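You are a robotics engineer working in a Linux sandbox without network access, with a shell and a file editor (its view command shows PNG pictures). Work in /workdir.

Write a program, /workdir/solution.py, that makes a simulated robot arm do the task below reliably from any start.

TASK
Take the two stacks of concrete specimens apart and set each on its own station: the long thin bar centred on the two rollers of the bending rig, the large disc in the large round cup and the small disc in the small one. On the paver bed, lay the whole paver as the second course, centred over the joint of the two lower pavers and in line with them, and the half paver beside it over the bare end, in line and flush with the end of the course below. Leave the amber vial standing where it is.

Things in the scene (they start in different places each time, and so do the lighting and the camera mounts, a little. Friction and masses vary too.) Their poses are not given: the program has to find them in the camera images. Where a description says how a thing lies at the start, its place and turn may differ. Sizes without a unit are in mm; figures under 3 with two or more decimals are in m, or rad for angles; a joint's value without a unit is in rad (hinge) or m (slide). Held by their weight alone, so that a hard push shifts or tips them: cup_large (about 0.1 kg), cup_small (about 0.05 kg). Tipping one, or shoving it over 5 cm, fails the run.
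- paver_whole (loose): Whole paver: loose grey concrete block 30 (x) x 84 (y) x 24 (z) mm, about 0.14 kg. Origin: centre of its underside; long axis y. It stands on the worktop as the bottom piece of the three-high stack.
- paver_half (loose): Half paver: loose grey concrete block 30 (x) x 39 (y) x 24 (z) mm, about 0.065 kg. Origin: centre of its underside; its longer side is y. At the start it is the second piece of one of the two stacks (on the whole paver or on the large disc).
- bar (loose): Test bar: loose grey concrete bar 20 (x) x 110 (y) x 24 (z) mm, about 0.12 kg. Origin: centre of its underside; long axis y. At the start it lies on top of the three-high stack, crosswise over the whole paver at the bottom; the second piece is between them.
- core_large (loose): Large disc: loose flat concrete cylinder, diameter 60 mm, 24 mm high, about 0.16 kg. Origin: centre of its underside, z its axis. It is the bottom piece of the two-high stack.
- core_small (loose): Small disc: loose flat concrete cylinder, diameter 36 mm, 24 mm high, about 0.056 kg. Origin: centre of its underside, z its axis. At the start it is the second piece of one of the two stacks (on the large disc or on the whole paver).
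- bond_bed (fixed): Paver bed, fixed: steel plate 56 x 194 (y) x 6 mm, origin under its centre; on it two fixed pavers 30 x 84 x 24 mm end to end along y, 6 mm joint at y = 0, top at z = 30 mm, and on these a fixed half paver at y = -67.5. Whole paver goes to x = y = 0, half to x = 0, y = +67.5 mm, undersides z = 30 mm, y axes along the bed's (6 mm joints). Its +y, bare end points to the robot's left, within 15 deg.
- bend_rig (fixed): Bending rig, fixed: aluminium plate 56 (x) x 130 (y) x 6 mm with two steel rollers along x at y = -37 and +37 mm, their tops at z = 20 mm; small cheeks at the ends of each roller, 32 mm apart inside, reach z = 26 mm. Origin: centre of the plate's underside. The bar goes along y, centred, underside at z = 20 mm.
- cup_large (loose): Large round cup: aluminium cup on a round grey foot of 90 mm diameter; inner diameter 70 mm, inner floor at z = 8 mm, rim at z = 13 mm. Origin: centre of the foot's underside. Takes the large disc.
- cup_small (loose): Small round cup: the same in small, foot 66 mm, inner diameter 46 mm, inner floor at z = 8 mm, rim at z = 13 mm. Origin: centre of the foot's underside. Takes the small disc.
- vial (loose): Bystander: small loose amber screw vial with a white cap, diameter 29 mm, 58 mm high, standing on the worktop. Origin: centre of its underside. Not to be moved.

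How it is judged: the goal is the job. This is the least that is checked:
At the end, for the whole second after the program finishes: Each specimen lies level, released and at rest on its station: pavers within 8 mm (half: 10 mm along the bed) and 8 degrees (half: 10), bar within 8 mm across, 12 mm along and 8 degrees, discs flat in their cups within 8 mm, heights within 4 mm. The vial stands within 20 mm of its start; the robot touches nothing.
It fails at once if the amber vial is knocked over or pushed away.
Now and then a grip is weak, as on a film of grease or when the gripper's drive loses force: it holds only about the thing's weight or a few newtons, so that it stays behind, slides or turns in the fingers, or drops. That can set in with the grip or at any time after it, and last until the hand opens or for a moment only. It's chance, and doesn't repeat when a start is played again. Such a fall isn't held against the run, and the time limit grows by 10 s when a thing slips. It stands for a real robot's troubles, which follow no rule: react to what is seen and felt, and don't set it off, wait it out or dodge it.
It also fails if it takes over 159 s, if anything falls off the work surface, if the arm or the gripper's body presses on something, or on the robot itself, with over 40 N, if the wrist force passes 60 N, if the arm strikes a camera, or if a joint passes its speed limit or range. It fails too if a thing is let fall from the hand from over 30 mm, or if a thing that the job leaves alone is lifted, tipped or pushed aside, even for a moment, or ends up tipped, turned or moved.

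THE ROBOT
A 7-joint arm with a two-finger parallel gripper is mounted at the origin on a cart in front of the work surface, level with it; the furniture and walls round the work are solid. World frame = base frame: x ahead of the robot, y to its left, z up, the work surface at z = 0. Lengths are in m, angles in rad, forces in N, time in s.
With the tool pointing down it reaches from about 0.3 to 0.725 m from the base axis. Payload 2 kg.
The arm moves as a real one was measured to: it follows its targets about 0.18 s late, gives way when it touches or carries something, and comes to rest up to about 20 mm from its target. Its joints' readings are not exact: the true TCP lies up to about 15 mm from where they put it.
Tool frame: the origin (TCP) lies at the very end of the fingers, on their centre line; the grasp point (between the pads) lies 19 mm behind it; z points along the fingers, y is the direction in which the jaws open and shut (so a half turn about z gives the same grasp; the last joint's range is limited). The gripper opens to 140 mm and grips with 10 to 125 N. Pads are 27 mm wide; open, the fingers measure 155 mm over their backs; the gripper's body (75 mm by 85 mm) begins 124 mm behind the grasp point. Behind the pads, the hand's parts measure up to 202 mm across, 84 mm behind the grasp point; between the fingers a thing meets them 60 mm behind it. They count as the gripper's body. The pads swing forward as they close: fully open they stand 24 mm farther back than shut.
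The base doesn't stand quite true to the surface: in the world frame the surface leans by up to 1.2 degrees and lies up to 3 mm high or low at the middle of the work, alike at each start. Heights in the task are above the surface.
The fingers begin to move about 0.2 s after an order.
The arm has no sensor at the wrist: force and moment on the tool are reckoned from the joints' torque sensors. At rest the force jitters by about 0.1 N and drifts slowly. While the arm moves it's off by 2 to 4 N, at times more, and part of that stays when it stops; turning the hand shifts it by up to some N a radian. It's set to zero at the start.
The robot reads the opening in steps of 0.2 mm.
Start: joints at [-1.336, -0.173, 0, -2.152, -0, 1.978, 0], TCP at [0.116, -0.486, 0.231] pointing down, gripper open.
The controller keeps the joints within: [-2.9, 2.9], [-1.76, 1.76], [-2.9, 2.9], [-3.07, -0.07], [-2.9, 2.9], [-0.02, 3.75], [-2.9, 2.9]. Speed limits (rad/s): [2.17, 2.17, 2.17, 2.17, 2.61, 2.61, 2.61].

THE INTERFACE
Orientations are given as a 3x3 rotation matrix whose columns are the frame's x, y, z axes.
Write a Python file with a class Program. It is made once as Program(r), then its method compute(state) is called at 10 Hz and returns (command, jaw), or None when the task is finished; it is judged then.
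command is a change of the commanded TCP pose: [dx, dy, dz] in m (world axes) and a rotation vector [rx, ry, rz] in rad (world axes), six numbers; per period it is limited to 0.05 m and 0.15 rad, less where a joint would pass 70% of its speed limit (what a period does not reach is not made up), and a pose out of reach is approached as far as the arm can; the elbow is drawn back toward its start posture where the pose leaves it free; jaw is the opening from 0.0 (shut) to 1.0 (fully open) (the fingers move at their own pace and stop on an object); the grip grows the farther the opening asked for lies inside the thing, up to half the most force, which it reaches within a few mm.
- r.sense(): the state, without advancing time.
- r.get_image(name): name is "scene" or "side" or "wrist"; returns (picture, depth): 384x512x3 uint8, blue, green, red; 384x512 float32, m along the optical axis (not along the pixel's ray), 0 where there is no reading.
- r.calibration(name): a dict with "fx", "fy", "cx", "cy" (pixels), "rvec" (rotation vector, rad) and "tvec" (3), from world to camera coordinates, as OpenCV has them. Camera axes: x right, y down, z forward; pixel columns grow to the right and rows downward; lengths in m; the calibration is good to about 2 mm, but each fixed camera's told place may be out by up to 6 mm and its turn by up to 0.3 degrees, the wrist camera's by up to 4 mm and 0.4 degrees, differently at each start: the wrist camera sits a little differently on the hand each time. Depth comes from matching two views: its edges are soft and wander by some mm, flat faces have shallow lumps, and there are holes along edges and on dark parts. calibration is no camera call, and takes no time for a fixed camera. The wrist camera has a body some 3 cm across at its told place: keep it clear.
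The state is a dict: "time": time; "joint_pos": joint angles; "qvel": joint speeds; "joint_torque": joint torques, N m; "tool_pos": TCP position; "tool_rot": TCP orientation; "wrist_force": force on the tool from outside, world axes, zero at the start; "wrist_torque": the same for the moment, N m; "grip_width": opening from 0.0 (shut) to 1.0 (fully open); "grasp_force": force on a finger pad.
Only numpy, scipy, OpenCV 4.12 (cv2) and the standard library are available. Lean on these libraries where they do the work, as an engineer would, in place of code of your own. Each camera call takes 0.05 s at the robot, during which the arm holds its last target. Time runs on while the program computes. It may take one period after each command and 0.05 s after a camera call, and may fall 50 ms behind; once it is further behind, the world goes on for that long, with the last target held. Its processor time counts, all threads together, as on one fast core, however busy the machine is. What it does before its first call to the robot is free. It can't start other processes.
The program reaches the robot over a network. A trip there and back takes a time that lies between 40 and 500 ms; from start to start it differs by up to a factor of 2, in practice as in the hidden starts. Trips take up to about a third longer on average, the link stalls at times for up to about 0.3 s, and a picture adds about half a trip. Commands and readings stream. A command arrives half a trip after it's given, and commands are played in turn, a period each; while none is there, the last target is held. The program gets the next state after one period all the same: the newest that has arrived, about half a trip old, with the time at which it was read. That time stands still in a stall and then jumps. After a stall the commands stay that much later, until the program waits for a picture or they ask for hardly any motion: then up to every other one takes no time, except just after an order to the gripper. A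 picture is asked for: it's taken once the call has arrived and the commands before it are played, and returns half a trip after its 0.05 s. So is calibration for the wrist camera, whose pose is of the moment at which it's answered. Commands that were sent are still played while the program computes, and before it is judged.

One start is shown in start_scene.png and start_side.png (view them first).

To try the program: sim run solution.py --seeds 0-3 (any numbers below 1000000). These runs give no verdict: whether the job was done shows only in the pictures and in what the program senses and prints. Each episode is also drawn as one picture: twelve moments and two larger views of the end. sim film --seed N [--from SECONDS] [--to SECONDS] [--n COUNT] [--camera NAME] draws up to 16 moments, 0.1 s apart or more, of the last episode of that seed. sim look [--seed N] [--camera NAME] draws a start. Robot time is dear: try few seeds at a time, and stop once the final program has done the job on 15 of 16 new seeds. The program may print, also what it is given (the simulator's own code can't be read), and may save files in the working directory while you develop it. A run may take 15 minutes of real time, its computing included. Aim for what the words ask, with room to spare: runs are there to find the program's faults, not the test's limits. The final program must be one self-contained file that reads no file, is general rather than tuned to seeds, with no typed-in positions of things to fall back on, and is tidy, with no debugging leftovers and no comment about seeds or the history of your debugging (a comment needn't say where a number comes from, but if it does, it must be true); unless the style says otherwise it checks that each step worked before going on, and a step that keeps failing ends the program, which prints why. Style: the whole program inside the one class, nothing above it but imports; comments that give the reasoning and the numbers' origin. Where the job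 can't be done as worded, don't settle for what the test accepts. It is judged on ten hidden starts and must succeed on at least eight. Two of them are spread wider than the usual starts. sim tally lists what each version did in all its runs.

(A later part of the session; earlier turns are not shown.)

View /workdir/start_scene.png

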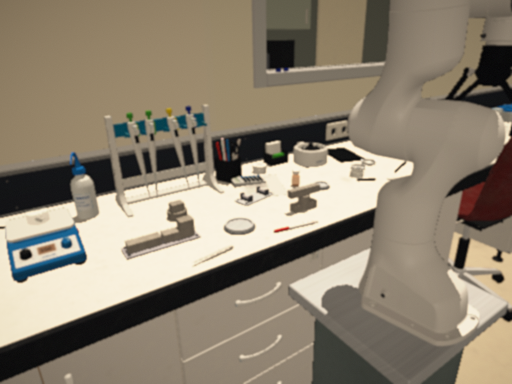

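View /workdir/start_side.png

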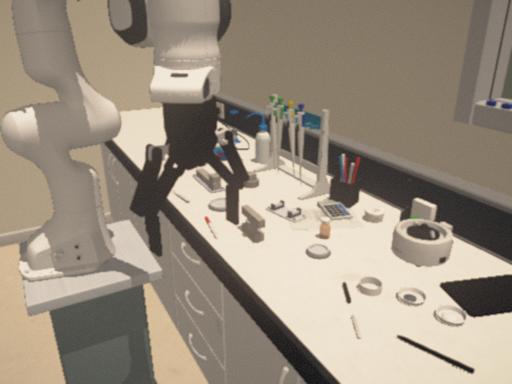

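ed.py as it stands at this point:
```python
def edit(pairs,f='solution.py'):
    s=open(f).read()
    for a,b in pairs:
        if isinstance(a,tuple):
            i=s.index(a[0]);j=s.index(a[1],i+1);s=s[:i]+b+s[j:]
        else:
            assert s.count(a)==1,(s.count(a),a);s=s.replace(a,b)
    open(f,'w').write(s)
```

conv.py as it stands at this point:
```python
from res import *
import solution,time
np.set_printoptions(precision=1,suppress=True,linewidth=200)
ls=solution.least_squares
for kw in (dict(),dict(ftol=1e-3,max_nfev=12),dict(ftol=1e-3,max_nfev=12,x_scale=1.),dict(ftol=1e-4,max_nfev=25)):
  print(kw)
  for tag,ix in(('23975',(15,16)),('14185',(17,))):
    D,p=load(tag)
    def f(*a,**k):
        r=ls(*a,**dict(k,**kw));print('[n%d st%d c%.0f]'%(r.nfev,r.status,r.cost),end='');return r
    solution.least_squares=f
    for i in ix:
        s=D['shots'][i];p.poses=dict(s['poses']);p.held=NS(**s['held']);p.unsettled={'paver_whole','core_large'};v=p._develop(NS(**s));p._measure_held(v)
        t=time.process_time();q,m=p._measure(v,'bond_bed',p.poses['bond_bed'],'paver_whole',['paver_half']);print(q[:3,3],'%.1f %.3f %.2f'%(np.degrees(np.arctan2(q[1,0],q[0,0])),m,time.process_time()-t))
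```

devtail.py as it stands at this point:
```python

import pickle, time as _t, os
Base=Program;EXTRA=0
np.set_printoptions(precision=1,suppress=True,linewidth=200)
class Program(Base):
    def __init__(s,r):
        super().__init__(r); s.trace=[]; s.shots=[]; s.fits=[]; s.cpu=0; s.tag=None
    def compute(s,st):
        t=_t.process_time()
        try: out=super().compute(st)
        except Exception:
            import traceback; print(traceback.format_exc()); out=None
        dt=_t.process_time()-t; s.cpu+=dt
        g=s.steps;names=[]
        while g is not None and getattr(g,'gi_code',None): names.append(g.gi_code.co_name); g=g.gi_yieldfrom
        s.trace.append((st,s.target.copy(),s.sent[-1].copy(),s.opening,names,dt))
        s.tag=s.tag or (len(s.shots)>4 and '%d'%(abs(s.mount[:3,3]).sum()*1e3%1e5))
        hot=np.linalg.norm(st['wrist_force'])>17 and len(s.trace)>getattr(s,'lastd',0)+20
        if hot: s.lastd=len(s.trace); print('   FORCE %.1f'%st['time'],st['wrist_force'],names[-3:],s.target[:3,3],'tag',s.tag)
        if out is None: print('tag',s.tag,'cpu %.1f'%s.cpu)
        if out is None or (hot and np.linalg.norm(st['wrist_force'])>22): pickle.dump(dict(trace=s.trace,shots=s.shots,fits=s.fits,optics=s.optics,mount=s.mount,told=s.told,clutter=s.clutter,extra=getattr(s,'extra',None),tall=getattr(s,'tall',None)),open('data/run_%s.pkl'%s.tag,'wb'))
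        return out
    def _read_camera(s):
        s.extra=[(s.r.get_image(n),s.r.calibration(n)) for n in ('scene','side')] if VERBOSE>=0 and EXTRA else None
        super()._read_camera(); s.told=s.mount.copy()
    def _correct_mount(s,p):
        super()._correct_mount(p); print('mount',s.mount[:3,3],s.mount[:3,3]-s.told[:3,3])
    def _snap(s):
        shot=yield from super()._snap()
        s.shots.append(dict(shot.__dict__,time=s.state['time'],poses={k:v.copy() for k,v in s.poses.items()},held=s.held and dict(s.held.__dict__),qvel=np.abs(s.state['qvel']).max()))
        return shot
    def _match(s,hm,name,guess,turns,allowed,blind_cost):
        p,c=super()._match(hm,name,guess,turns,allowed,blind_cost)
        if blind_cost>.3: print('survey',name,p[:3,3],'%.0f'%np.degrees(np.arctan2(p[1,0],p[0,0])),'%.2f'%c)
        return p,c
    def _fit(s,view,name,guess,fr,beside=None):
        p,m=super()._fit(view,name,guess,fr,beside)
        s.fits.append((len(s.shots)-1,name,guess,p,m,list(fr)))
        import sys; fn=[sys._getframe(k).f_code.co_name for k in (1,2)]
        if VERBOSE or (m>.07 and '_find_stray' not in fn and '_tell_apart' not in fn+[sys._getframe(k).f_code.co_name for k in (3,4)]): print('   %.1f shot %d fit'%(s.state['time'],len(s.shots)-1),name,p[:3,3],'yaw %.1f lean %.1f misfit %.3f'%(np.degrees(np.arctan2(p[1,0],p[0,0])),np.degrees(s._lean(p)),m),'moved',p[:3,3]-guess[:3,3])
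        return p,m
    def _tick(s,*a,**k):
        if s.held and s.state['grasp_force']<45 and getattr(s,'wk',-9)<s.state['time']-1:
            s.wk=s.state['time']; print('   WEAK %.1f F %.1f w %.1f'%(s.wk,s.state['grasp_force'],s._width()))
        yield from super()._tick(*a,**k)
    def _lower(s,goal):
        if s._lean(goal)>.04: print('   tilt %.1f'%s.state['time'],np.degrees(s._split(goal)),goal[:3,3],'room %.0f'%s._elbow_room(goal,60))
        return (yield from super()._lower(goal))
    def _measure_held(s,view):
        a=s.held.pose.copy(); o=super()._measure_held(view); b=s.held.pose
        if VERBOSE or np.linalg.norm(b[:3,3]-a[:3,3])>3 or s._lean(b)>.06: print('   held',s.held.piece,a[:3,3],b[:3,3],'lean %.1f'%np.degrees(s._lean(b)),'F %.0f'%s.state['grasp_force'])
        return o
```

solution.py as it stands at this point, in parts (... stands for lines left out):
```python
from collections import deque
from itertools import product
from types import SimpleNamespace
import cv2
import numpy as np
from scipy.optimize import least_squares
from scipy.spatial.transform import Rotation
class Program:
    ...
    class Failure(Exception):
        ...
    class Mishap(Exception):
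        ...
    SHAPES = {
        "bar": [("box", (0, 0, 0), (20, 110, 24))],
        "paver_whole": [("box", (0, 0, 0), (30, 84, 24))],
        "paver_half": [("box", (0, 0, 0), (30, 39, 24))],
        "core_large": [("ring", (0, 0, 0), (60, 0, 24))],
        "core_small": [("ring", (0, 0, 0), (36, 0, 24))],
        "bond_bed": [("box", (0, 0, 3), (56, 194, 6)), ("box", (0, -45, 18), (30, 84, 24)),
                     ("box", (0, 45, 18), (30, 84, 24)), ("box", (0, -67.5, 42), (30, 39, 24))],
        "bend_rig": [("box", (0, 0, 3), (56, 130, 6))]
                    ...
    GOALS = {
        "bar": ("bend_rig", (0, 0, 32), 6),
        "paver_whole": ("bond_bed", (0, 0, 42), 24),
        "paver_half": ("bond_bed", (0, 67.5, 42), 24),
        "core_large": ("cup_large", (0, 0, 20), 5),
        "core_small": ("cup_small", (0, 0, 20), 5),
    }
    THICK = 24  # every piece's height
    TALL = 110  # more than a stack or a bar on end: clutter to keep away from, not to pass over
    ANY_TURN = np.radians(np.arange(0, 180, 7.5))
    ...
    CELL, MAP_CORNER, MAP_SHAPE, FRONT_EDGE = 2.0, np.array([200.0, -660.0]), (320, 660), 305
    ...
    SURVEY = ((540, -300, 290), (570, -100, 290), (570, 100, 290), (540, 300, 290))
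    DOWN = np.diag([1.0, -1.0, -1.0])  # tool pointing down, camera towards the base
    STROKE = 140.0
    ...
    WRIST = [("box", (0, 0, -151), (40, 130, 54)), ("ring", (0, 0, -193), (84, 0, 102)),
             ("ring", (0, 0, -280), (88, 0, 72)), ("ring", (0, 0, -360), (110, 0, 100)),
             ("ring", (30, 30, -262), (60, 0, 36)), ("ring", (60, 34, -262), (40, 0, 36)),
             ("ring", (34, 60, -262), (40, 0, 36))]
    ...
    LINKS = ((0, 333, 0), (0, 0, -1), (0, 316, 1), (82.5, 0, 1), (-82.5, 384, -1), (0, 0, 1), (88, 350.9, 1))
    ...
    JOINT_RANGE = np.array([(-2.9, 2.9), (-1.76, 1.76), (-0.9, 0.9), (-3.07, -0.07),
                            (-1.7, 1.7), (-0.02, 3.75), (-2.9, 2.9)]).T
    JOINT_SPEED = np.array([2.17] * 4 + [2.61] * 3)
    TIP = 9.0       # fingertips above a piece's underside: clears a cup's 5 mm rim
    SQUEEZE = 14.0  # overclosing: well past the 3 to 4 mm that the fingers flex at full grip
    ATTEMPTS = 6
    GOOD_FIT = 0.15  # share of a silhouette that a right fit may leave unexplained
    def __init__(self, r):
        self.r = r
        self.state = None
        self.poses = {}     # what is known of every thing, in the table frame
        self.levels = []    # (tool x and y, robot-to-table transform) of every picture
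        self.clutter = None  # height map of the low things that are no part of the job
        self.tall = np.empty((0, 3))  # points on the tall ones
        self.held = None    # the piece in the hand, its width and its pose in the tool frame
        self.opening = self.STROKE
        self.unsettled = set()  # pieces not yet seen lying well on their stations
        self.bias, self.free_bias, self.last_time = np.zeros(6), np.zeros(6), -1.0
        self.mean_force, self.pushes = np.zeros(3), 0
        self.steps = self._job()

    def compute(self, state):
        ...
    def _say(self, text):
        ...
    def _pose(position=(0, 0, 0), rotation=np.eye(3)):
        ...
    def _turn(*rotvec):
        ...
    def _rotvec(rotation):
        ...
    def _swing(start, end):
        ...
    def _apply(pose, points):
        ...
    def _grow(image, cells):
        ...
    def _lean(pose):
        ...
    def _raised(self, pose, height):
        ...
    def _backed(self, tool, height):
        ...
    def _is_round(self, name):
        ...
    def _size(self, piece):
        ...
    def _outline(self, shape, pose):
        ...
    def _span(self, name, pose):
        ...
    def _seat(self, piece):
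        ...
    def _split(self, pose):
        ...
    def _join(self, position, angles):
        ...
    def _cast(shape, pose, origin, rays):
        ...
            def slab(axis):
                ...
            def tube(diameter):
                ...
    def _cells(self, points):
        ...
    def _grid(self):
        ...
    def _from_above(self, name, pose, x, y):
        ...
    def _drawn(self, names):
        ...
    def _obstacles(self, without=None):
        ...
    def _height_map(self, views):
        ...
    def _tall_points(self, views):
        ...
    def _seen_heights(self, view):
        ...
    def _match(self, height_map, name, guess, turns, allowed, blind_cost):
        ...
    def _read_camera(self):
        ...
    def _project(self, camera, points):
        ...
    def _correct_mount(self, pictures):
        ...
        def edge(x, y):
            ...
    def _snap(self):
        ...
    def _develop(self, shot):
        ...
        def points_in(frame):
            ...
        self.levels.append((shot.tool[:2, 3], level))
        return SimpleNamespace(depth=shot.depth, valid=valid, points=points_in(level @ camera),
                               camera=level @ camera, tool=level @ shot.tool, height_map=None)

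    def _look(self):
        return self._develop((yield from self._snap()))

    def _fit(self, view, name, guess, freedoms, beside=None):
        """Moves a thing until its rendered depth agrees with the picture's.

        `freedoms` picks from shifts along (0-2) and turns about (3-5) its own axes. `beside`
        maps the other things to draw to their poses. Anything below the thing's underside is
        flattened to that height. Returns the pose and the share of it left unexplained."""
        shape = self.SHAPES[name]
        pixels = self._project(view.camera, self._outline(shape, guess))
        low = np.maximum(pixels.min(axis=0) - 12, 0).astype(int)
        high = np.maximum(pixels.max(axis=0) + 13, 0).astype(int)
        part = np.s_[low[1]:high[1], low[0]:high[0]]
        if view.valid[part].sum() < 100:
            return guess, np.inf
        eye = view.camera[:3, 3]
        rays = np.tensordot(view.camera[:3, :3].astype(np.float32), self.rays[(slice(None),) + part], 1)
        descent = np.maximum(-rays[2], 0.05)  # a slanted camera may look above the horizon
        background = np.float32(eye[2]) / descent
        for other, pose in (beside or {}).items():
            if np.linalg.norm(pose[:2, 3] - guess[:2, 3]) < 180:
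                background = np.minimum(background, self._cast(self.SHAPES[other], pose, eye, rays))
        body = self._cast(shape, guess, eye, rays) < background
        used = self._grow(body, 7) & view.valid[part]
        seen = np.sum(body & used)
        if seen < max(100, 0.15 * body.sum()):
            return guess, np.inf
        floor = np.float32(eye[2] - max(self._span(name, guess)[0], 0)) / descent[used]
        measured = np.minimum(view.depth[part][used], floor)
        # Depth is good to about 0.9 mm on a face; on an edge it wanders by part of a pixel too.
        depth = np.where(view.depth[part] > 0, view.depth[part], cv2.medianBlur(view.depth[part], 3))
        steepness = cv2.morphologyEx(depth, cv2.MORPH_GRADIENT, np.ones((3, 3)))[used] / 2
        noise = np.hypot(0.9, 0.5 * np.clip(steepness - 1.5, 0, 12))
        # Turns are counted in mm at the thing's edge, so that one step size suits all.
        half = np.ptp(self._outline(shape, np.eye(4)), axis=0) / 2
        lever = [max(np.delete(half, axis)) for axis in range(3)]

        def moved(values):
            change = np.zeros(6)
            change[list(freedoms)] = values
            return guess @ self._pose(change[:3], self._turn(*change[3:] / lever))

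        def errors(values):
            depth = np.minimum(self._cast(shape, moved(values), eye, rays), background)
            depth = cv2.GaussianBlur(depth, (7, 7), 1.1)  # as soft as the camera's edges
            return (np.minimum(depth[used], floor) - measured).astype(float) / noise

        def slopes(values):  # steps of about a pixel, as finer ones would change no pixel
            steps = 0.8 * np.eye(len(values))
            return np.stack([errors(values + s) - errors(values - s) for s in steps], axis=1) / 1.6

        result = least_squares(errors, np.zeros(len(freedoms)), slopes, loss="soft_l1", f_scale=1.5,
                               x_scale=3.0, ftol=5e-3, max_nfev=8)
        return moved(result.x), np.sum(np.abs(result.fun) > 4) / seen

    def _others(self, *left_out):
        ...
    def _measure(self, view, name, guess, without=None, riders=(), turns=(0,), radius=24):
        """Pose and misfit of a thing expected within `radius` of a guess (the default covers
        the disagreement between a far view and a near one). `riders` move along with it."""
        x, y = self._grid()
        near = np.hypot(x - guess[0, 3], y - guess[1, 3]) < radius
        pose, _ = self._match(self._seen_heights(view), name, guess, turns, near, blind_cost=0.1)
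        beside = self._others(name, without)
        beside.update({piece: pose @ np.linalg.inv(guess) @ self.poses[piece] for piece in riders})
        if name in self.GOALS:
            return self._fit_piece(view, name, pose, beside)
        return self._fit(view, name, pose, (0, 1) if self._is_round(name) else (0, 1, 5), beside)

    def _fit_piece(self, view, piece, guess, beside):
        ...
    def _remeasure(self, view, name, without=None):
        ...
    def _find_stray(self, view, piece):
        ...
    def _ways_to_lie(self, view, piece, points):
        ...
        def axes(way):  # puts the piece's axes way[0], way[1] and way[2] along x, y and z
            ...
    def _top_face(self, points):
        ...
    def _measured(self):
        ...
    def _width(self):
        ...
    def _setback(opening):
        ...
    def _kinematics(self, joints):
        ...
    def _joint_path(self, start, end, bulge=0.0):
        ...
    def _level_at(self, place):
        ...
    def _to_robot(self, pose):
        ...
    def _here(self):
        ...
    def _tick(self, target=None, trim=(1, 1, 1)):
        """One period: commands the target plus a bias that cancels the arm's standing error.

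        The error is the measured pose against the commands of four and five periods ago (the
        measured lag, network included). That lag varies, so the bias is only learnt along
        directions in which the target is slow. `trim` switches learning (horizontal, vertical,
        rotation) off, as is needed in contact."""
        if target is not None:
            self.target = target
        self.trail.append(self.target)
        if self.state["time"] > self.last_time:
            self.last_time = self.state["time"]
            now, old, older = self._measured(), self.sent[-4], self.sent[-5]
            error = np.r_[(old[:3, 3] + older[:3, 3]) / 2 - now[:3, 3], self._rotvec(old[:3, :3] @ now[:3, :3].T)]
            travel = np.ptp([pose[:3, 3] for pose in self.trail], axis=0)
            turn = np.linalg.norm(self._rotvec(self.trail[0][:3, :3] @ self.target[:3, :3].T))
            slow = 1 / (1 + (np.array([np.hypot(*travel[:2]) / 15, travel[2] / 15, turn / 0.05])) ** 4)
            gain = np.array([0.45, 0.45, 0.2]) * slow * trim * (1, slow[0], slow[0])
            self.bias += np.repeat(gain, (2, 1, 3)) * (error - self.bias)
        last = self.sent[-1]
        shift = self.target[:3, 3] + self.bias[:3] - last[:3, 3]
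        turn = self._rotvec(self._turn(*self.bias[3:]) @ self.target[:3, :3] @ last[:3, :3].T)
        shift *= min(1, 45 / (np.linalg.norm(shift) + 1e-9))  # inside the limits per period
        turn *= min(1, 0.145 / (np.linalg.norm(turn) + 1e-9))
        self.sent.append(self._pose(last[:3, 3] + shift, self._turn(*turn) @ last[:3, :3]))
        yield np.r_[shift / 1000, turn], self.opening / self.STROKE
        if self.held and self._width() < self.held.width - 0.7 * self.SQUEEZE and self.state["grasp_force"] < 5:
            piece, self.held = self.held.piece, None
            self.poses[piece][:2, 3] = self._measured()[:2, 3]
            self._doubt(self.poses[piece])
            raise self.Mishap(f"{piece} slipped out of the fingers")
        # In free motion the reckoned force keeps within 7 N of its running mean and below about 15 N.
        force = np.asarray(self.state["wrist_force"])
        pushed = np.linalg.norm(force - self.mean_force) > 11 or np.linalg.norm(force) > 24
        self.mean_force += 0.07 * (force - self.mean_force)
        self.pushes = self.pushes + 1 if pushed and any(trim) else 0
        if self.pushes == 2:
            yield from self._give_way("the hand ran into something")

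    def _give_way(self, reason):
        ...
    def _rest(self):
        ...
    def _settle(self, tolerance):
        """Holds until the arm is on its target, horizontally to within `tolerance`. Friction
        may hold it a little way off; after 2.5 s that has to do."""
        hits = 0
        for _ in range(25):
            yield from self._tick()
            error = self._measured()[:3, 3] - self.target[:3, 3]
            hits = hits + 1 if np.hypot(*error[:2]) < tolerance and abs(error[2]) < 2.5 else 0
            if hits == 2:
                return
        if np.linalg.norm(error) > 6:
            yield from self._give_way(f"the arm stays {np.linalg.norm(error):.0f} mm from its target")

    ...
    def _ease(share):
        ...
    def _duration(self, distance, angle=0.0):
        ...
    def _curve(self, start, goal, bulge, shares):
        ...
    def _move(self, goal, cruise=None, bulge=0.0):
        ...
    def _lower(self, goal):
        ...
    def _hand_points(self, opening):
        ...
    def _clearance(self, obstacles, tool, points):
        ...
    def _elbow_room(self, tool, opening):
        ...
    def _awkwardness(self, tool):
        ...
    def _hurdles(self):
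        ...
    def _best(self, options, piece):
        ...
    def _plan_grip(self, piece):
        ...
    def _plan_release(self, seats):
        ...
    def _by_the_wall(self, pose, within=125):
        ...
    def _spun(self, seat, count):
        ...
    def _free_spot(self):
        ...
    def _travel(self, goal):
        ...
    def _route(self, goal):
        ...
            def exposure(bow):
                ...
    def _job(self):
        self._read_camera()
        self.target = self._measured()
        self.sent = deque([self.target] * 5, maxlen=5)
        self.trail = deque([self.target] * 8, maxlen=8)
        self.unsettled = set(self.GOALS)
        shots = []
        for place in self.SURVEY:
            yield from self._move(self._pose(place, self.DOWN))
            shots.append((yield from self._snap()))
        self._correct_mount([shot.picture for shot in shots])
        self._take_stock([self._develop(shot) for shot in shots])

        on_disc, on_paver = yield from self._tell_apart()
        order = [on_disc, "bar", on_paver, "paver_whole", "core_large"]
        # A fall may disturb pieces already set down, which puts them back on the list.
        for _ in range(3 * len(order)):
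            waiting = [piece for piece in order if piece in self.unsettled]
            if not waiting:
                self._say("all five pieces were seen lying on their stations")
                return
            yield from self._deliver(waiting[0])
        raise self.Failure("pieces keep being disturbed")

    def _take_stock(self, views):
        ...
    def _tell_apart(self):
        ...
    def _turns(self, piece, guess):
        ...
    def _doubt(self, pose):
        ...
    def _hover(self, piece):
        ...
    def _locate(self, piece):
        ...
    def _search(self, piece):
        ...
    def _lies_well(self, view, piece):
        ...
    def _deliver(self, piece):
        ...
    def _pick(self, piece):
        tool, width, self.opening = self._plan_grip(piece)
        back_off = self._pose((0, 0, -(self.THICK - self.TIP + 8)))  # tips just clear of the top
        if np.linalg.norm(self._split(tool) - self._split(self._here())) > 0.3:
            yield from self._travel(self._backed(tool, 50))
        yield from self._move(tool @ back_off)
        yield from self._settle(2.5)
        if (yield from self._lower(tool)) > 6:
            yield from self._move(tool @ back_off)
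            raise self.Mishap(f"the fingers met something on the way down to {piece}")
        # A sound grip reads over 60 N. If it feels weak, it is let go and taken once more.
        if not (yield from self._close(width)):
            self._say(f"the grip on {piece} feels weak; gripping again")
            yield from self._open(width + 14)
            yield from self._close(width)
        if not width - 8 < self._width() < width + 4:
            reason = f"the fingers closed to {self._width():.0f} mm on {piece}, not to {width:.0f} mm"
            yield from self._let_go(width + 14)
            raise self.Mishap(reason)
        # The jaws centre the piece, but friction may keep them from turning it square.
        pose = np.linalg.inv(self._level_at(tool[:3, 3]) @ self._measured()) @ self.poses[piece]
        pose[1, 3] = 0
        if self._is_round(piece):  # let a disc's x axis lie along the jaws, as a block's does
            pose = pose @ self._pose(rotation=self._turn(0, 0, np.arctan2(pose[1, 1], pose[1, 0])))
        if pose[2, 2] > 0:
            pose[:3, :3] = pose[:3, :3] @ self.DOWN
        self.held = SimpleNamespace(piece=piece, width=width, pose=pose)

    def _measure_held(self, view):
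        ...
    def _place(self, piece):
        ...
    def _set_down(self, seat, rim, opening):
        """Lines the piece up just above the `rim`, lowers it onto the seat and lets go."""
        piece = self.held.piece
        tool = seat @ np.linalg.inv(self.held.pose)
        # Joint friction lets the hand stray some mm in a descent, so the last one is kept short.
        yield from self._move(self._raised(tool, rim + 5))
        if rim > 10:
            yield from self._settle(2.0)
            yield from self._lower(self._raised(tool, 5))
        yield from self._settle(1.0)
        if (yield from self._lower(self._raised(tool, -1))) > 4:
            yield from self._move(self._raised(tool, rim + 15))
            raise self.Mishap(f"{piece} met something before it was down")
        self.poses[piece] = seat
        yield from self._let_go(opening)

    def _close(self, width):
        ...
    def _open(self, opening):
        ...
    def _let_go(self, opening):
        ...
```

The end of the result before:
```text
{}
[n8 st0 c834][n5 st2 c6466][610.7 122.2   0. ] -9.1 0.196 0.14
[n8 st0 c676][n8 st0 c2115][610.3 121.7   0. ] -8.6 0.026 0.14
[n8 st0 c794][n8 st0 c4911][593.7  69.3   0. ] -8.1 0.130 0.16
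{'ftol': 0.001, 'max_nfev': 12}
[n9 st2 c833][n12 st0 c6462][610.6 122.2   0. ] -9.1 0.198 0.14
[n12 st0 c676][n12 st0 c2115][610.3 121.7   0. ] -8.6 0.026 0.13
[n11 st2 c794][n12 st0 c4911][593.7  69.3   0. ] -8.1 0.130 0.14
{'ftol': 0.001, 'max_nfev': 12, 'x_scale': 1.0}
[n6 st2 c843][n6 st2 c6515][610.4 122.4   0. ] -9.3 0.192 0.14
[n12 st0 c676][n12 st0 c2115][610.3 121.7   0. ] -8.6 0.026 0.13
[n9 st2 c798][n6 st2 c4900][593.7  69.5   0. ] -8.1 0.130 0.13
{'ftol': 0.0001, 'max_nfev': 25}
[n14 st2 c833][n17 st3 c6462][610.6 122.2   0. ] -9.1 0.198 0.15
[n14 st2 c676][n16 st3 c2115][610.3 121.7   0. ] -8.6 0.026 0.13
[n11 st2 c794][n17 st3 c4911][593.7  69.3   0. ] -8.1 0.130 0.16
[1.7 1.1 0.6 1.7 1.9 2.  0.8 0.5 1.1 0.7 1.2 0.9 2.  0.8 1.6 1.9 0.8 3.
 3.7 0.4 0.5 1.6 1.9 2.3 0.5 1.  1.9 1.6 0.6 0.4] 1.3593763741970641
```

```bash
cd /workdir; python3 - <<'E'
from ed import edit
edit([
('def _fit(self, view, name, guess, freedoms, beside=None):','def _fit(self, view, name, guess, freedoms, beside, load=()):'),
('''maps the other things to draw to their poses. Anything below the thing's underside is
        flattened to that height. Returns the pose and the share of it left unexplained."""
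        shape = self.SHAPES[name]''','''maps the other things to draw to their poses; `load` is a shape that moves along. Anything
        below the thing's underside is flattened to that height. Returns the pose, and the
        misfit: the pixels left unexplained, as a share of those that show the thing."""
        shape = self.SHAPES[name] + list(load)'''),
('(beside or {}).items()','beside.items()'),
('''        beside = self._others(name, without)
        beside.update({piece: pose @ np.linalg.inv(guess) @ self.poses[piece] for piece in riders})
''','''        beside = self._others(name, without, *riders)
'''),
('''        return self._fit(view, name, pose, (0, 1) if self._is_round(name) else (0, 1, 5), beside)''','''        load = [(kind, (np.linalg.inv(guess) @ self.poses[piece])[:3, 3], size)
                for piece in riders for kind, _, size in self.SHAPES[piece]]
        return self._fit(view, name, pose, (0, 1) if self._is_round(name) else (0, 1, 5), beside, load)'''),
('`riders` move along with it.','`riders` are pieces set on it.'),
(('        if self.state["time"] > self.last_time','            travel = np.ptp'),'''        if self.state["time"] > self.last_time:  # in a stall the state is old news
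            now, old, older = self._measured(), self.sent[-4], self.sent[-5]
            self.drift = (now[:2, 3] - self.last_place) * 0.1 / (self.state["time"] - self.last_time)
            self.last_time, self.last_place = self.state["time"], now[:2, 3]
            error = np.r_[(old[:3, 3] + older[:3, 3]) / 2 - now[:3, 3], self._rotvec(old[:3, :3] @ now[:3, :3].T)]
            error[:2] -= 2 * self.drift  # the arm creeps on for a while; pushing more would overshoot
'''),
('''        self.bias, self.free_bias, self.last_time = np.zeros(6), np.zeros(6), -1.0
''','''        self.bias, self.free_bias = np.zeros(6), np.zeros(6)
        self.last_time, self.drift = -1.0, np.zeros(2)  # drift: horizontal motion per period
'''),
('''        self.target = self._measured()
''','''        self.target = self._measured()
        self.last_place = self.target[:2, 3]
'''),
('''            hits = hits + 1 if np.hypot(*error[:2]) < tolerance and abs(error[2]) < 2.5 else 0
''','''            aside = max(np.hypot(*error[:2]), np.hypot(*error[:2] + 3 * self.drift))
            hits = hits + 1 if aside < tolerance and abs(error[2]) < 2.5 else 0
'''),
('''"""Holds until the arm is on its target, horizontally to within `tolerance`. Friction
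        may hold it a little way off; after 2.5 s that has to do."""''','''"""Holds until the arm is on its target, horizontally to within `tolerance`, and not
        drifting off it. Friction may hold it a little way off; after 2.5 s that has to do."""'''),
('yield from self._settle(1.0)','yield from self._settle(1.3)'),
('''            yield from self._settle(2.0)
            yield from self._lower''','''            yield from self._settle(2.5)
            yield from self._lower'''),
('''        yield from self._move(tool @ back_off)
        yield from self._settle(2.5)''','''        yield from self._move(tool @ back_off)
        yield from self._settle(3.0)'''),
])
edit([('def _fit(s,view,name,guess,fr,beside=None):','def _fit(s,view,name,guess,fr,beside,load=()):'),('guess,fr,beside)','guess,fr,beside,load)')],'devtail.py')
E
sed -i 's/^for kw in .*/for kw in (dict(),):/' conv.py; python3 conv.py; cat solution.py
```

```text
{}
[n8 st0 c834][n8 st0 c2603][609.8 121.5   0. ] -8.8 0.029 0.18
[n8 st0 c676][n5 st2 c1787][610.2 121.3   0. ] -8.7 0.003 0.15
[n8 st0 c794][n8 st0 c2339][593.8  69.2   0. ] -8.4 0.011 0.17
from collections import deque
from itertools import product
from types import SimpleNamespace

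import cv2
import numpy as np
from scipy.optimize import least_squares
from scipy.spatial.transform import Rotation


class Program:
    """Takes the two stacks of specimens apart and sets each piece on its station.

    The joint readings may be 15 mm out while the cups leave 5 mm of play, so nothing is
    gripped or set down on the strength of a far view. A survey finds roughly where things
    are; the wrist camera then measures piece and station again from just above, and only
    the last few centimetres are travelled blind. Every piece goes through one loop: look
    at it, and unless it lies well on its station, move it. That loop checks the work and
    also recovers from slips and drops.

    Lengths are in mm and poses are 4x4 matrices. Plans are made in the "table frame": the
    robot's frame, levelled picture by picture so that the worktop is z = 0. The steps are
    generators that yield one command per period.
    """

    class Failure(Exception):
        """The job cannot go on."""

    class Mishap(Exception):
        """A step went wrong; the piece has to be looked at again."""

    # Shapes are lists of (kind, centre, size). A "ring" has size (outer diameter, inner
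    # diameter, height). A piece's origin is its centre, so that it is the same either way
    # up. Sizes are the task's, except the cups' walls and feet, the rig's rollers and cheeks
    # and the vial's cap, which were judged from depth pictures. Two boxes make a roller.
    SHAPES = {
        "bar": [("box", (0, 0, 0), (20, 110, 24))],
        "paver_whole": [("box", (0, 0, 0), (30, 84, 24))],
        "paver_half": [("box", (0, 0, 0), (30, 39, 24))],
        "core_large": [("ring", (0, 0, 0), (60, 0, 24))],
        "core_small": [("ring", (0, 0, 0), (36, 0, 24))],
        "bond_bed": [("box", (0, 0, 3), (56, 194, 6)), ("box", (0, -45, 18), (30, 84, 24)),
                     ("box", (0, 45, 18), (30, 84, 24)), ("box", (0, -67.5, 42), (30, 39, 24))],
        "bend_rig": [("box", (0, 0, 3), (56, 130, 6))]
                    + [("box", (0, y, 13), (32, wide, high))
                       for y in (-37, 37) for wide, high in ((7, 14), (13, 7))]
                    + [("box", (x, y, 16), (6, 18, 20)) for x in (-19, 19) for y in (-37, 37)],
        "cup_large": [("ring", (0, 0, 2), (90, 0, 4)), ("ring", (0, 0, 4), (80, 0, 8)),
                      ("ring", (0, 0, 6.5), (80, 70, 13))],
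        "cup_small": [("ring", (0, 0, 2), (66, 0, 4)), ("ring", (0, 0, 4), (56, 0, 8)),
                      ("ring", (0, 0, 6.5), (56, 46, 13))],
        "vial": [("ring", (0, 0, 20), (29, 0, 40)), ("ring", (0, 0, 29), (24, 0, 58))],
    }
    # Piece: (station, the piece's centre on it, how far the station rises above the seat).
    GOALS = {
        "bar": ("bend_rig", (0, 0, 32), 6),
        "paver_whole": ("bond_bed", (0, 0, 42), 24),
        "paver_half": ("bond_bed", (0, 67.5, 42), 24),
        "core_large": ("cup_large", (0, 0, 20), 5),
        "core_small": ("cup_small", (0, 0, 20), 5),
    }
    THICK = 24  # every piece's height
    TALL = 110  # more than a stack or a bar on end: clutter to keep away from, not to pass over
    ANY_TURN = np.radians(np.arange(0, 180, 7.5))

    # Height maps cover the arm's reach over the worktop, in cells about as large as a
    # pixel of the survey. The worktop's front edge is just short of x = 300.
    CELL, MAP_CORNER, MAP_SHAPE, FRONT_EDGE = 2.0, np.array([200.0, -660.0]), (320, 660), 305
    # Places of the TCP from which the camera covers the reach, with the fingers well above the
    # work. They say nothing about where the things are.
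    SURVEY = ((540, -300, 290), (570, -100, 290), (570, 100, 290), (540, 300, 290))
    DOWN = np.diag([1.0, -1.0, -1.0])  # tool pointing down, camera towards the base
    STROKE = 140.0
    # Upper linkage, gripper body, flange, wrist and the lug on the last link, in the tool
    # frame, as measured in the fixed cameras' depth pictures.
    WRIST = [("box", (0, 0, -151), (40, 130, 54)), ("ring", (0, 0, -193), (84, 0, 102)),
             ("ring", (0, 0, -280), (88, 0, 72)), ("ring", (0, 0, -360), (110, 0, 100)),
             ("ring", (30, 30, -262), (60, 0, 36)), ("ring", (60, 34, -262), (40, 0, 36)),
             ("ring", (34, 60, -262), (40, 0, 36))]
    # The arm is a Franka: its published link table (a, d, twist in quarter turns), with the
    # TCP as far beyond the last joint as the robot's own readings put it.
    LINKS = ((0, 333, 0), (0, 0, -1), (0, 316, 1), (82.5, 0, 1), (-82.5, 384, -1), (0, 0, 1), (88, 350.9, 1))
    # The joints' ranges, with the third and fifth narrowed: when the elbow swings out or the
    # wrist flips over, the controller's choice among the solutions cannot be foreseen.
    JOINT_RANGE = np.array([(-2.9, 2.9), (-1.76, 1.76), (-0.9, 0.9), (-3.07, -0.07),
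                            (-1.7, 1.7), (-0.02, 3.75), (-2.9, 2.9)]).T
    JOINT_SPEED = np.array([2.17] * 4 + [2.61] * 3)
    TIP = 9.0       # fingertips above a piece's underside: clears a cup's 5 mm rim
    SQUEEZE = 14.0  # overclosing: well past the 3 to 4 mm that the fingers flex at full grip
    ATTEMPTS = 6
    GOOD_FIT = 0.15  # share of a silhouette that a right fit may leave unexplained

    def __init__(self, r):
        self.r = r
        self.state = None
        self.poses = {}     # what is known of every thing, in the table frame
        self.levels = []    # (tool x and y, robot-to-table transform) of every picture
        self.clutter = None  # height map of the low things that are no part of the job
        self.tall = np.empty((0, 3))  # points on the tall ones
        self.held = None    # the piece in the hand, its width and its pose in the tool frame
        self.opening = self.STROKE
        self.unsettled = set()  # pieces not yet seen lying well on their stations
        self.bias, self.free_bias = np.zeros(6), np.zeros(6)
        self.last_time, self.drift = -1.0, np.zeros(2)  # drift: horizontal motion per period
        self.mean_force, self.pushes = np.zeros(3), 0
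        self.steps = self._job()

    def compute(self, state):
        self.state = state
        try:
            return next(self.steps)
        except StopIteration:
            return None
        except (self.Failure, self.Mishap) as reason:
            self._say(f"stopped: {reason}")
            return None

    def _say(self, text):
        print(f"[{self.state['time']:5.1f} s] {text}")

    # ------------------------------------------------------------------ geometry

    @staticmethod
    def _pose(position=(0, 0, 0), rotation=np.eye(3)):
        pose = np.eye(4)
        pose[:3, :3], pose[:3, 3] = rotation, position
        return pose

    @staticmethod
    def _turn(*rotvec):
        return Rotation.from_rotvec(rotvec).as_matrix()

    @staticmethod
    def _rotvec(rotation):
        return Rotation.from_matrix(rotation).as_rotvec()

    @staticmethod
    def _swing(start, end):
        """The shortest rotation that takes one direction to another."""
        return Rotation.align_vectors([end], [start])[0].as_matrix()

    @staticmethod
    def _apply(pose, points):
        return np.asarray(points) @ pose[:3, :3].T + pose[:3, 3]

    @staticmethod
    def _grow(image, cells):
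        disc = cv2.getStructuringElement(cv2.MORPH_ELLIPSE, (2 * cells + 1, 2 * cells + 1))
        if image.dtype == bool:
            return cv2.dilate(image.astype(np.uint8), disc) > 0
        return cv2.dilate(image, disc)

    @staticmethod
    def _lean(pose):
        """Angle between a pose's z axis and the vertical, whichever way up."""
        return np.arccos(min(1.0, abs(pose[2, 2])))

    def _raised(self, pose, height):
        return self._pose((0, 0, height)) @ pose

    def _backed(self, tool, height):
        """A tool pose raised by a height: along its own axis, unless that is very slanted."""
        axis = tool[:3, 2] if self._lean(tool) < 0.45 else np.array([0, 0, 1])
        return self._pose(height * axis / axis[2]) @ tool

    def _is_round(self, name):
        return self.SHAPES[name][0][0] == "ring"

    def _size(self, piece):
        x, y, z = self.SHAPES[piece][0][2]
        return np.array([x, x if self._is_round(piece) else y, z], float)

    def _outline(self, shape, pose):
        """Points that span a shape: the corners of its boxes, the rims of its rings."""
        corners = np.array(list(product((-0.5, 0.5), repeat=3)))
        rims = np.array([(np.cos(a) / 2, np.sin(a) / 2, z)
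                         for a in np.arange(16) * np.pi / 8 for z in (-0.5, 0.5)])
        return self._apply(pose, np.vstack([
            corners * size + centre if kind == "box" else rims * (size[0], size[0], size[2]) + centre
            for kind, centre, size in shape]))

    def _span(self, name, pose):
        """Lowest and highest z of a thing."""
        z = self._outline(self.SHAPES[name], pose)[:, 2]
        return z.min(), z.max()

    def _seat(self, piece):
        """Pose of a piece that lies exactly on its station."""
        station, centre, _ = self.GOALS[piece]
        return self.poses[station] @ self._pose(centre)

    def _split(self, pose):
        """A tool orientation as (tilt x, tilt y, yaw), the yaw being the one that the last
        joint reaches: that joint stands at about the tool's bearing minus its yaw."""
        tilt = self._swing((0, 0, -1), pose[:3, 2])
        flat = tilt.T @ pose[:3, :3]
        bearing = np.arctan2(pose[1, 3], pose[0, 3])
        yaw = (np.arctan2(flat[1, 0], flat[0, 0]) - bearing + np.pi) % (2 * np.pi) - np.pi + bearing
        return np.r_[self._rotvec(tilt)[:2], yaw]

    def _join(self, position, angles):
        return self._pose(position, self._turn(*angles[:2], 0) @ self._turn(0, 0, angles[2]) @ self.DOWN)

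    @staticmethod
    def _cast(shape, pose, origin, rays):
        """How far along each ray the shape is met (inf if not). Vectors are (3, ...) arrays."""
        back = pose[:3, :3].T.astype(np.float32)
        offset = np.asarray(origin, np.float32).reshape(3, -1) - pose[:3, 3:].astype(np.float32)
        start, step = back @ offset, back @ rays.reshape(3, -1) + np.float32(1e-9)
        nearest = np.full(step.shape[1], np.inf, np.float32)
        for kind, centre, size in shape:
            at = start - np.float32(centre)[:, None]

            def slab(axis):
                middle, half = -at[axis] / step[axis], size[axis] / 2 / np.abs(step[axis])
                return middle - half, middle + half

            def tube(diameter):
                square = step[0] ** 2 + step[1] ** 2
                middle = -(at[0] * step[0] + at[1] * step[1]) / square
                miss = (at[0] + middle * step[0]) ** 2 + (at[1] + middle * step[1]) ** 2
                room = diameter ** 2 / 4 - miss
                half = np.sign(room) * np.sqrt(np.abs(room) / square)
                return middle - half, middle + half

            enter, leave = slab(2)
            for near, far in (slab(0), slab(1)) if kind == "box" else (tube(size[0]),):
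                enter, leave = np.maximum(enter, near), np.minimum(leave, far)
            if kind == "ring" and size[1]:
                near, far = tube(size[1])
                enter = np.where((near < enter) & (enter < far), far, enter)
            nearest = np.minimum(nearest, np.where(enter < leave, enter, np.inf))
        return nearest.reshape(rays.shape[1:])

    # ------------------------------------------------------------------ height maps

    def _cells(self, points):
        index = np.rint((np.asarray(points)[..., :2] - self.MAP_CORNER) / self.CELL).astype(int)
        index = np.clip(index, 0, np.array(self.MAP_SHAPE) - 1)
        return index[..., 0], index[..., 1]

    def _grid(self):
        rows, columns = np.indices(self.MAP_SHAPE) * self.CELL
        return rows + self.MAP_CORNER[0], columns + self.MAP_CORNER[1]

    def _from_above(self, name, pose, x, y):
        """Height of a thing over the grid x, y; zero beside it."""
        sky = 200.0
        rays = np.zeros((3,) + x.shape, np.float32)
        rays[2] = -1
        origin = np.stack([x, y, np.full(x.shape, sky)])
        return np.maximum(sky - self._cast(self.SHAPES[name], pose, origin, rays), 0)

    def _drawn(self, names):
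        """Height map of known things, drawn from their shapes."""
        heights = np.zeros(self.MAP_SHAPE, np.float32)
        x, y = self._grid()
        for name in names:
            rows, columns = self._cells(self._outline(self.SHAPES[name], self.poses[name]))
            part = np.s_[rows.min():rows.max() + 1, columns.min():columns.max() + 1]
            heights[part] = np.maximum(heights[part], self._from_above(name, self.poses[name], x[part], y[part]))
        return heights

    def _obstacles(self, without=None):
        return np.maximum(self.clutter, self._drawn(n for n in self.poses if n != without))

    def _height_map(self, views):
        """Measured heights of low things, and where they are known. Pixels on steep slopes are
        mostly smeared edges and count little; a nearer camera counts more."""
        sums = np.zeros((2, np.prod(self.MAP_SHAPE)))
        for view in views:
            slope = cv2.morphologyEx(view.points[..., 2], cv2.MORPH_GRADIENT, np.ones((3, 3)))
            low = view.valid & (view.points[..., 2] < self.TALL)
            points = view.points[low]
            weight = (500 / np.linalg.norm(points - view.camera[:3, 3], axis=1)) ** 6
            weight /= 1 + (slope[low] / 6) ** 2
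            cells = np.ravel_multi_index(self._cells(points), self.MAP_SHAPE)
            sums += [np.bincount(cells, w, sums.shape[1]) for w in (weight, weight * points[:, 2])]
        weight, total = (cv2.GaussianBlur(s.reshape(self.MAP_SHAPE), (3, 3), 0.6) for s in sums)
        known = (weight > 0.01) & (self._grid()[0] > self.FRONT_EDGE)
        return np.where(known, total / np.maximum(weight, 0.01), 0).astype(np.float32), known

    def _tall_points(self, views):
        """Points on the tall clutter along the wall, thinned to one in 8 mm. Smeared edges and
        lone points are dropped. The fingers hide parts of it, so what is seen is taken to go
        on for 40 mm either way along the wall; that also keeps the hand out of its gaps."""
        sharp = [cv2.morphologyEx(view.depth, cv2.MORPH_GRADIENT, np.ones((3, 3))) < 20 for view in views]
        points = np.vstack([view.points[view.valid & mask] for view, mask in zip(views, sharp)])
        points = points[(points[:, 2] > self.TALL) & (points[:, 0] > self.FRONT_EDGE) & (points[:, 0] < 850)]
        cells, counts = np.unique(np.rint(points / 8), axis=0, return_counts=True)
        cells = np.vstack([cells[counts >= 6] + (0, step, 0) for step in range(-5, 6)])
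< truncated lines 296-968 >
...f.target[:2, 3]
        self.sent = deque([self.target] * 5, maxlen=5)
        self.trail = deque([self.target] * 8, maxlen=8)
        self.unsettled = set(self.GOALS)
        shots = []
        for place in self.SURVEY:
            yield from self._move(self._pose(place, self.DOWN))
            shots.append((yield from self._snap()))
        self._correct_mount([shot.picture for shot in shots])
        self._take_stock([self._develop(shot) for shot in shots])

        on_disc, on_paver = yield from self._tell_apart()
        order = [on_disc, "bar", on_paver, "paver_whole", "core_large"]
        # A fall may disturb pieces already set down, which puts them back on the list.
        for _ in range(3 * len(order)):
            waiting = [piece for piece in order if piece in self.unsettled]
            if not waiting:
                self._say("all five pieces were seen lying on their stations")
                return
            yield from self._deliver(waiting[0])
        raise self.Failure("pieces keep being disturbed")

    def _take_stock(self, views):
        """Finds everything in the survey, the most distinctive things first, each barring its
        place to those after it. What is left over is clutter."""
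        heights, known = self._height_map(views)
        x, y = self._grid()
        free = (np.hypot(x, y) < 740) & (x > self.FRONT_EDGE + 15)
        for name, z, turns in (("bond_bed", 0, np.radians(np.arange(-30, 31, 5))),
                               ("bar", 2.5 * self.THICK, self.ANY_TURN), ("bend_rig", 0, self.ANY_TURN),
                               ("vial", 0, (0,)), ("core_large", 0.5 * self.THICK, (0,)),
                               ("cup_large", 0, (0,)), ("cup_small", 0, (0,))):
            # The piece on the large disc would spoil its match, so it is sliced off.
            seen = np.minimum(heights, self.THICK) if name == "core_large" else heights
            pose, cost = self._match((seen, known), name, self._pose((0, 0, z)), turns, free, blind_cost=0.6)
            if cost > 0.5:  # true matches cost up to 0.3
                raise self.Failure(f"{name} is not to be found in the survey")
            self.poses[name] = pose
            free &= ~self._grow(self._drawn([name]) > 0, 12)
        # Of the whole paver only what sticks out from under the bar is seen. Which second
        # piece is which takes a closer look; this pairing is a first guess.
        bar = self.poses["bar"]
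        under = np.hypot(x - bar[0, 3], y - bar[1, 3])
        self.poses["paver_whole"], _ = self._match(
            (heights, known & (heights < 1.5 * self.THICK)), "paver_whole",
            self._pose((0, 0, self.THICK / 2)), self.ANY_TURN, under < 12, blind_cost=0.1)
        self.poses["core_small"] = self._raised(bar, -self.THICK)
        self.poses["paver_half"] = self._raised(self.poses["core_large"], self.THICK)
        taken = self._grow(self._drawn(self.poses) > 0, 9) | (under < 65)
        self.clutter = np.maximum(cv2.medianBlur(heights, 5) * ~taken, 0)
        self.tall = self._tall_points(views)

    def _tell_apart(self):
        """Sees which second piece lies on the large disc. Returns it, and the one under the bar."""
        pair = ["paver_half", "core_small"]
        on_disc, under_bar = (self.poses[piece] for piece in pair)
        for _ in range(2):
            view = yield from self._hover("paver_half")
            fits = {piece: self._measure(view, piece, on_disc, "paver_half", turns=self._turns(piece, on_disc))
                    for piece in pair}
            pair.sort(key=lambda piece: fits[piece][1])
            if fits[pair[0]][1] < self.GOOD_FIT:
                self.poses[pair[0]], self.poses[pair[1]] = fits[pair[0]][0], under_bar
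                return pair
        raise self.Failure("neither the half paver nor the small disc is seen on the large disc")

    def _turns(self, piece, guess):
        """The turns about the vertical to try when matching a piece."""
        return (0,) if self._is_round(piece) or self._lean(guess) > 0.1 else self.ANY_TURN

    def _doubt(self, pose):
        """Puts the pieces near a fall back on the list, to be looked at again."""
        self.unsettled |= {p for p in self.GOALS if np.linalg.norm(self.poses[p][:2, 3] - pose[:2, 3]) < 110}

    def _hover(self, piece):
        """Looks at a piece from 50 mm above its grip, between fingers that are well apart."""
        tool, width, _ = self._plan_grip(piece)
        self.opening = min(width + 50, self.STROKE)
        goal = self._backed(tool, 50)
        room = self._clearance(self._hurdles(), goal, self._hand_points(self.opening))
        goal = self._backed(goal, max(5 - room, 0))
        away = np.linalg.inv(goal) @ self._here()
        if np.linalg.norm(away[:3, 3]) > 18 or self._lean(away) > 0.25:
            yield from self._travel(goal)
        return (yield from self._look())

    def _locate(self, piece):
        """Measures a piece from close by, searching for it first if it is not where expected."""
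        for _ in range(3):
            view = yield from self._hover(piece)
            guess = self.poses[piece]
            pose, misfit = self._measure(view, piece, guess, turns=self._turns(piece, guess))
            if misfit < self.GOOD_FIT:
                self.poses[piece] = pose
                return view
            yield from self._search(piece)
        raise self.Failure(f"{piece} cannot be measured")

    def _search(self, piece):
        """Finds a piece that went astray: first near its last place, then everywhere."""
        x, y = self.poses[piece][:2, 3]
        for place in [(min(x + 40, 570), y, 150), *sorted(self.SURVEY, key=lambda p: abs(p[1] - y))]:
            yield from self._travel(self._pose(place, self.DOWN))
            self.opening = self.STROKE
            view = yield from self._look()
            # It may have shifted its neighbours, and the fingers must pass between it and them.
            for other, at in self._others(piece).items():
                if np.hypot(at[0, 3] - x, at[1, 3] - y) < 170:
                    self._remeasure(view, other, without=piece)
            pose = self._find_stray(view, piece)
            if pose is not None:
                self._say(f"found {piece} at {np.round(pose[:3, 3])}, leaning {np.degrees(self._lean(pose)):.0f} deg")
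                self.poses[piece] = pose
                self._doubt(pose)
                return
        raise self.Failure(f"{piece} is nowhere to be seen")

    def _lies_well(self, view, piece):
        """Whether a piece just measured is on its station, to about half the allowed errors."""
        if np.linalg.norm(self._seat(piece)[:2, 3] - self.poses[piece][:2, 3]) > 30:
            return False
        if not self._remeasure(view, self.GOALS[piece][0]):
            self._say(f"{self.GOALS[piece][0]} is not seen clearly; going by its last measurement")
        error = np.linalg.inv(self._seat(piece)) @ self.poses[piece]
        x, y, z = error[:3, 3]
        lean = np.degrees(self._lean(error))
        twist = 0 if self._is_round(piece) else np.degrees(np.arccos(min(1, abs(error[1, 1]))))
        self._say(f"{piece} is off its seat by {x:.1f}, {y:.1f}, {z:.1f} mm, lean {lean:.1f}, twist {twist:.1f} deg")
        # A disc that lies flat in its cup cannot be more than the cup's 5 mm of play off centre.
        return (np.hypot(x, y) < (6 if self._is_round(piece) else 4.5) and abs(z) < 2 and lean < 3
                and twist < (5 if piece == "paver_half" else 4))

    def _deliver(self, piece):
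        """Looks at a piece and moves it, until it is seen to lie well on its station."""
        astray = False
        for attempt in range(self.ATTEMPTS + 1):
            try:
                if astray:
                    yield from self._search(piece)
                    astray = False
                if not self.held:
                    if self._lies_well((yield from self._locate(piece)), piece):
                        self.unsettled.discard(piece)
                        return
                    if attempt == self.ATTEMPTS:
                        break
                    yield from self._pick(piece)
                yield from self._place(piece)
            except self.Mishap as reason:
                self._say(str(reason))
                astray = not self.held
        raise self.Failure(f"{piece} is not on its station after {self.ATTEMPTS} attempts")

    def _pick(self, piece):
        tool, width, self.opening = self._plan_grip(piece)
        back_off = self._pose((0, 0, -(self.THICK - self.TIP + 8)))  # tips just clear of the top
        if np.linalg.norm(self._split(tool) - self._split(self._here())) > 0.3:
            yield from self._travel(self._backed(tool, 50))
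        yield from self._move(tool @ back_off)
        yield from self._settle(3.0)
        if (yield from self._lower(tool)) > 6:
            yield from self._move(tool @ back_off)
            raise self.Mishap(f"the fingers met something on the way down to {piece}")
        # A sound grip reads over 60 N. If it feels weak, it is let go and taken once more.
        if not (yield from self._close(width)):
            self._say(f"the grip on {piece} feels weak; gripping again")
            yield from self._open(width + 14)
            yield from self._close(width)
        if not width - 8 < self._width() < width + 4:
            reason = f"the fingers closed to {self._width():.0f} mm on {piece}, not to {width:.0f} mm"
            yield from self._let_go(width + 14)
            raise self.Mishap(reason)
        # The jaws centre the piece, but friction may keep them from turning it square.
        pose = np.linalg.inv(self._level_at(tool[:3, 3]) @ self._measured()) @ self.poses[piece]
        pose[1, 3] = 0
        if self._is_round(piece):  # let a disc's x axis lie along the jaws, as a block's does
            pose = pose @ self._pose(rotation=self._turn(0, 0, np.arctan2(pose[1, 1], pose[1, 0])))
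        if pose[2, 2] > 0:
            pose[:3, :3] = pose[:3, :3] @ self.DOWN
        self.held = SimpleNamespace(piece=piece, width=width, pose=pose)

    def _measure_held(self, view):
        """Updates the pose of the piece in the hand, and masks it out of the view."""
        piece = self.held.piece
        # It may have slid or turned, but not along the jaws, where the pads hide its sides anyway.
        jaw = np.argmax(np.abs(self.held.pose[1, :2]))
        freedoms = [1 - jaw, 2, 3, 4] + ([] if self._is_round(piece) else [5])
        fits = []
        for turn in (0, 0.3, -0.3, 0.7, -0.7):
            pose = view.tool @ self._pose(rotation=self._turn(0, turn, 0)) @ self.held.pose
            fits.append(self._fit(view, piece, pose, freedoms, self._others(piece)))
            if fits[-1][1] < 0.5 * self.GOOD_FIT:
                break
        pose, misfit = min(fits, key=lambda fit: fit[1])
        in_hand = np.linalg.inv(view.tool) @ pose
        seen = misfit < self.GOOD_FIT and self._span(piece, in_hand)[0] < 0  # not beyond the fingertips
        if seen:
            self.held.pose = in_hand
            # Under 4 degrees out of square with the pads is the fit's noise.
            axis = self.held.pose[:3, jaw]
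            if not self._is_round(piece) and abs(axis[1]) > np.cos(0.07):
                self.held.pose[:3, :3] = self._swing(axis, (0, np.sign(axis[1]), 0)) @ self.held.pose[:3, :3]
        pixels = self._project(view.camera, self._outline(self.SHAPES[piece], pose))
        mask = cv2.fillConvexPoly(np.zeros(view.valid.shape, np.uint8),
                                  cv2.convexHull(np.rint(pixels).astype(np.int32)), 1)
        view.valid &= ~self._grow(mask > 0, 4)
        return seen

    def _place(self, piece):
        station, _, rim = self.GOALS[piece]
        spins = 12 if self._is_round(piece) else 2
        if self.held.width != self._size(piece)[0] or self._lean(self.held.pose) > 0.5:
            # This grip would not do at the station: lay the piece flat and grip it afresh.
            self._say(f"laying {piece} flat on the worktop for a better grip")
            seat, opening = self._plan_release(self._spun(self._pose((*self._free_spot(), self.THICK / 2)), 12))
            yield from self._travel(self._raised(seat, 25) @ np.linalg.inv(self.held.pose))
            self._measure_held((yield from self._look()))
            yield from self._set_down(seat, 5, opening)
            return
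        for _ in range(3):
            seat, opening = self._plan_release(self._spun(self._seat(piece), spins))
            on_station = np.linalg.inv(self.poses[station]) @ seat
            planned = self.held.pose
            yield from self._travel(self._backed(seat @ np.linalg.inv(planned), rim + 22))
            view = yield from self._look()
            seen = [self._measure_held(view), self._remeasure(view, station, without=piece)]
            if not all(seen):
                self._say(f"{station if seen[0] else piece} is not seen clearly")
            elif np.linalg.norm(self._rotvec(planned[:3, :3] @ self.held.pose[:3, :3].T)) < 0.1:
                break  # otherwise it has turned in the fingers, and the approach is planned anew
        yield from self._set_down(self.poses[station] @ on_station, rim, opening)

    def _set_down(self, seat, rim, opening):
        """Lines the piece up just above the `rim`, lowers it onto the seat and lets go."""
        piece = self.held.piece
        tool = seat @ np.linalg.inv(self.held.pose)
        # Joint friction lets the hand stray some mm in a descent, so the last one is kept short.
        yield from self._move(self._raised(tool, rim + 5))
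        if rim > 10:
            yield from self._settle(2.5)
            yield from self._lower(self._raised(tool, 5))
        yield from self._settle(1.3)
        if (yield from self._lower(self._raised(tool, -1))) > 4:
            yield from self._move(self._raised(tool, rim + 15))
            raise self.Mishap(f"{piece} met something before it was down")
        self.poses[piece] = seat
        yield from self._let_go(opening)

    def _close(self, width):
        """Closes on something of that width; tells whether the force came up."""
        self.opening, touching = width - self.SQUEEZE, 0
        for _ in range(20):
            yield from self._tick(trim=(0, 0, 0))
            touching += self._width() < width + 2
            if self.state["grasp_force"] > 40 or touching > 3:
                break
        return self.state["grasp_force"] > 40

    def _open(self, opening):
        self.held, self.opening = None, min(opening, self.STROKE)
        for _ in range(20):
            yield from self._tick(trim=(0, 0, 0))
            if self._width() > self.opening - 8:
                break

    def _let_go(self, opening):
        """Opens the fingers and draws them straight up, clear of the piece."""
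        yield from self._open(opening)
        yield from self._move(self._backed(self._here(), 45))
```

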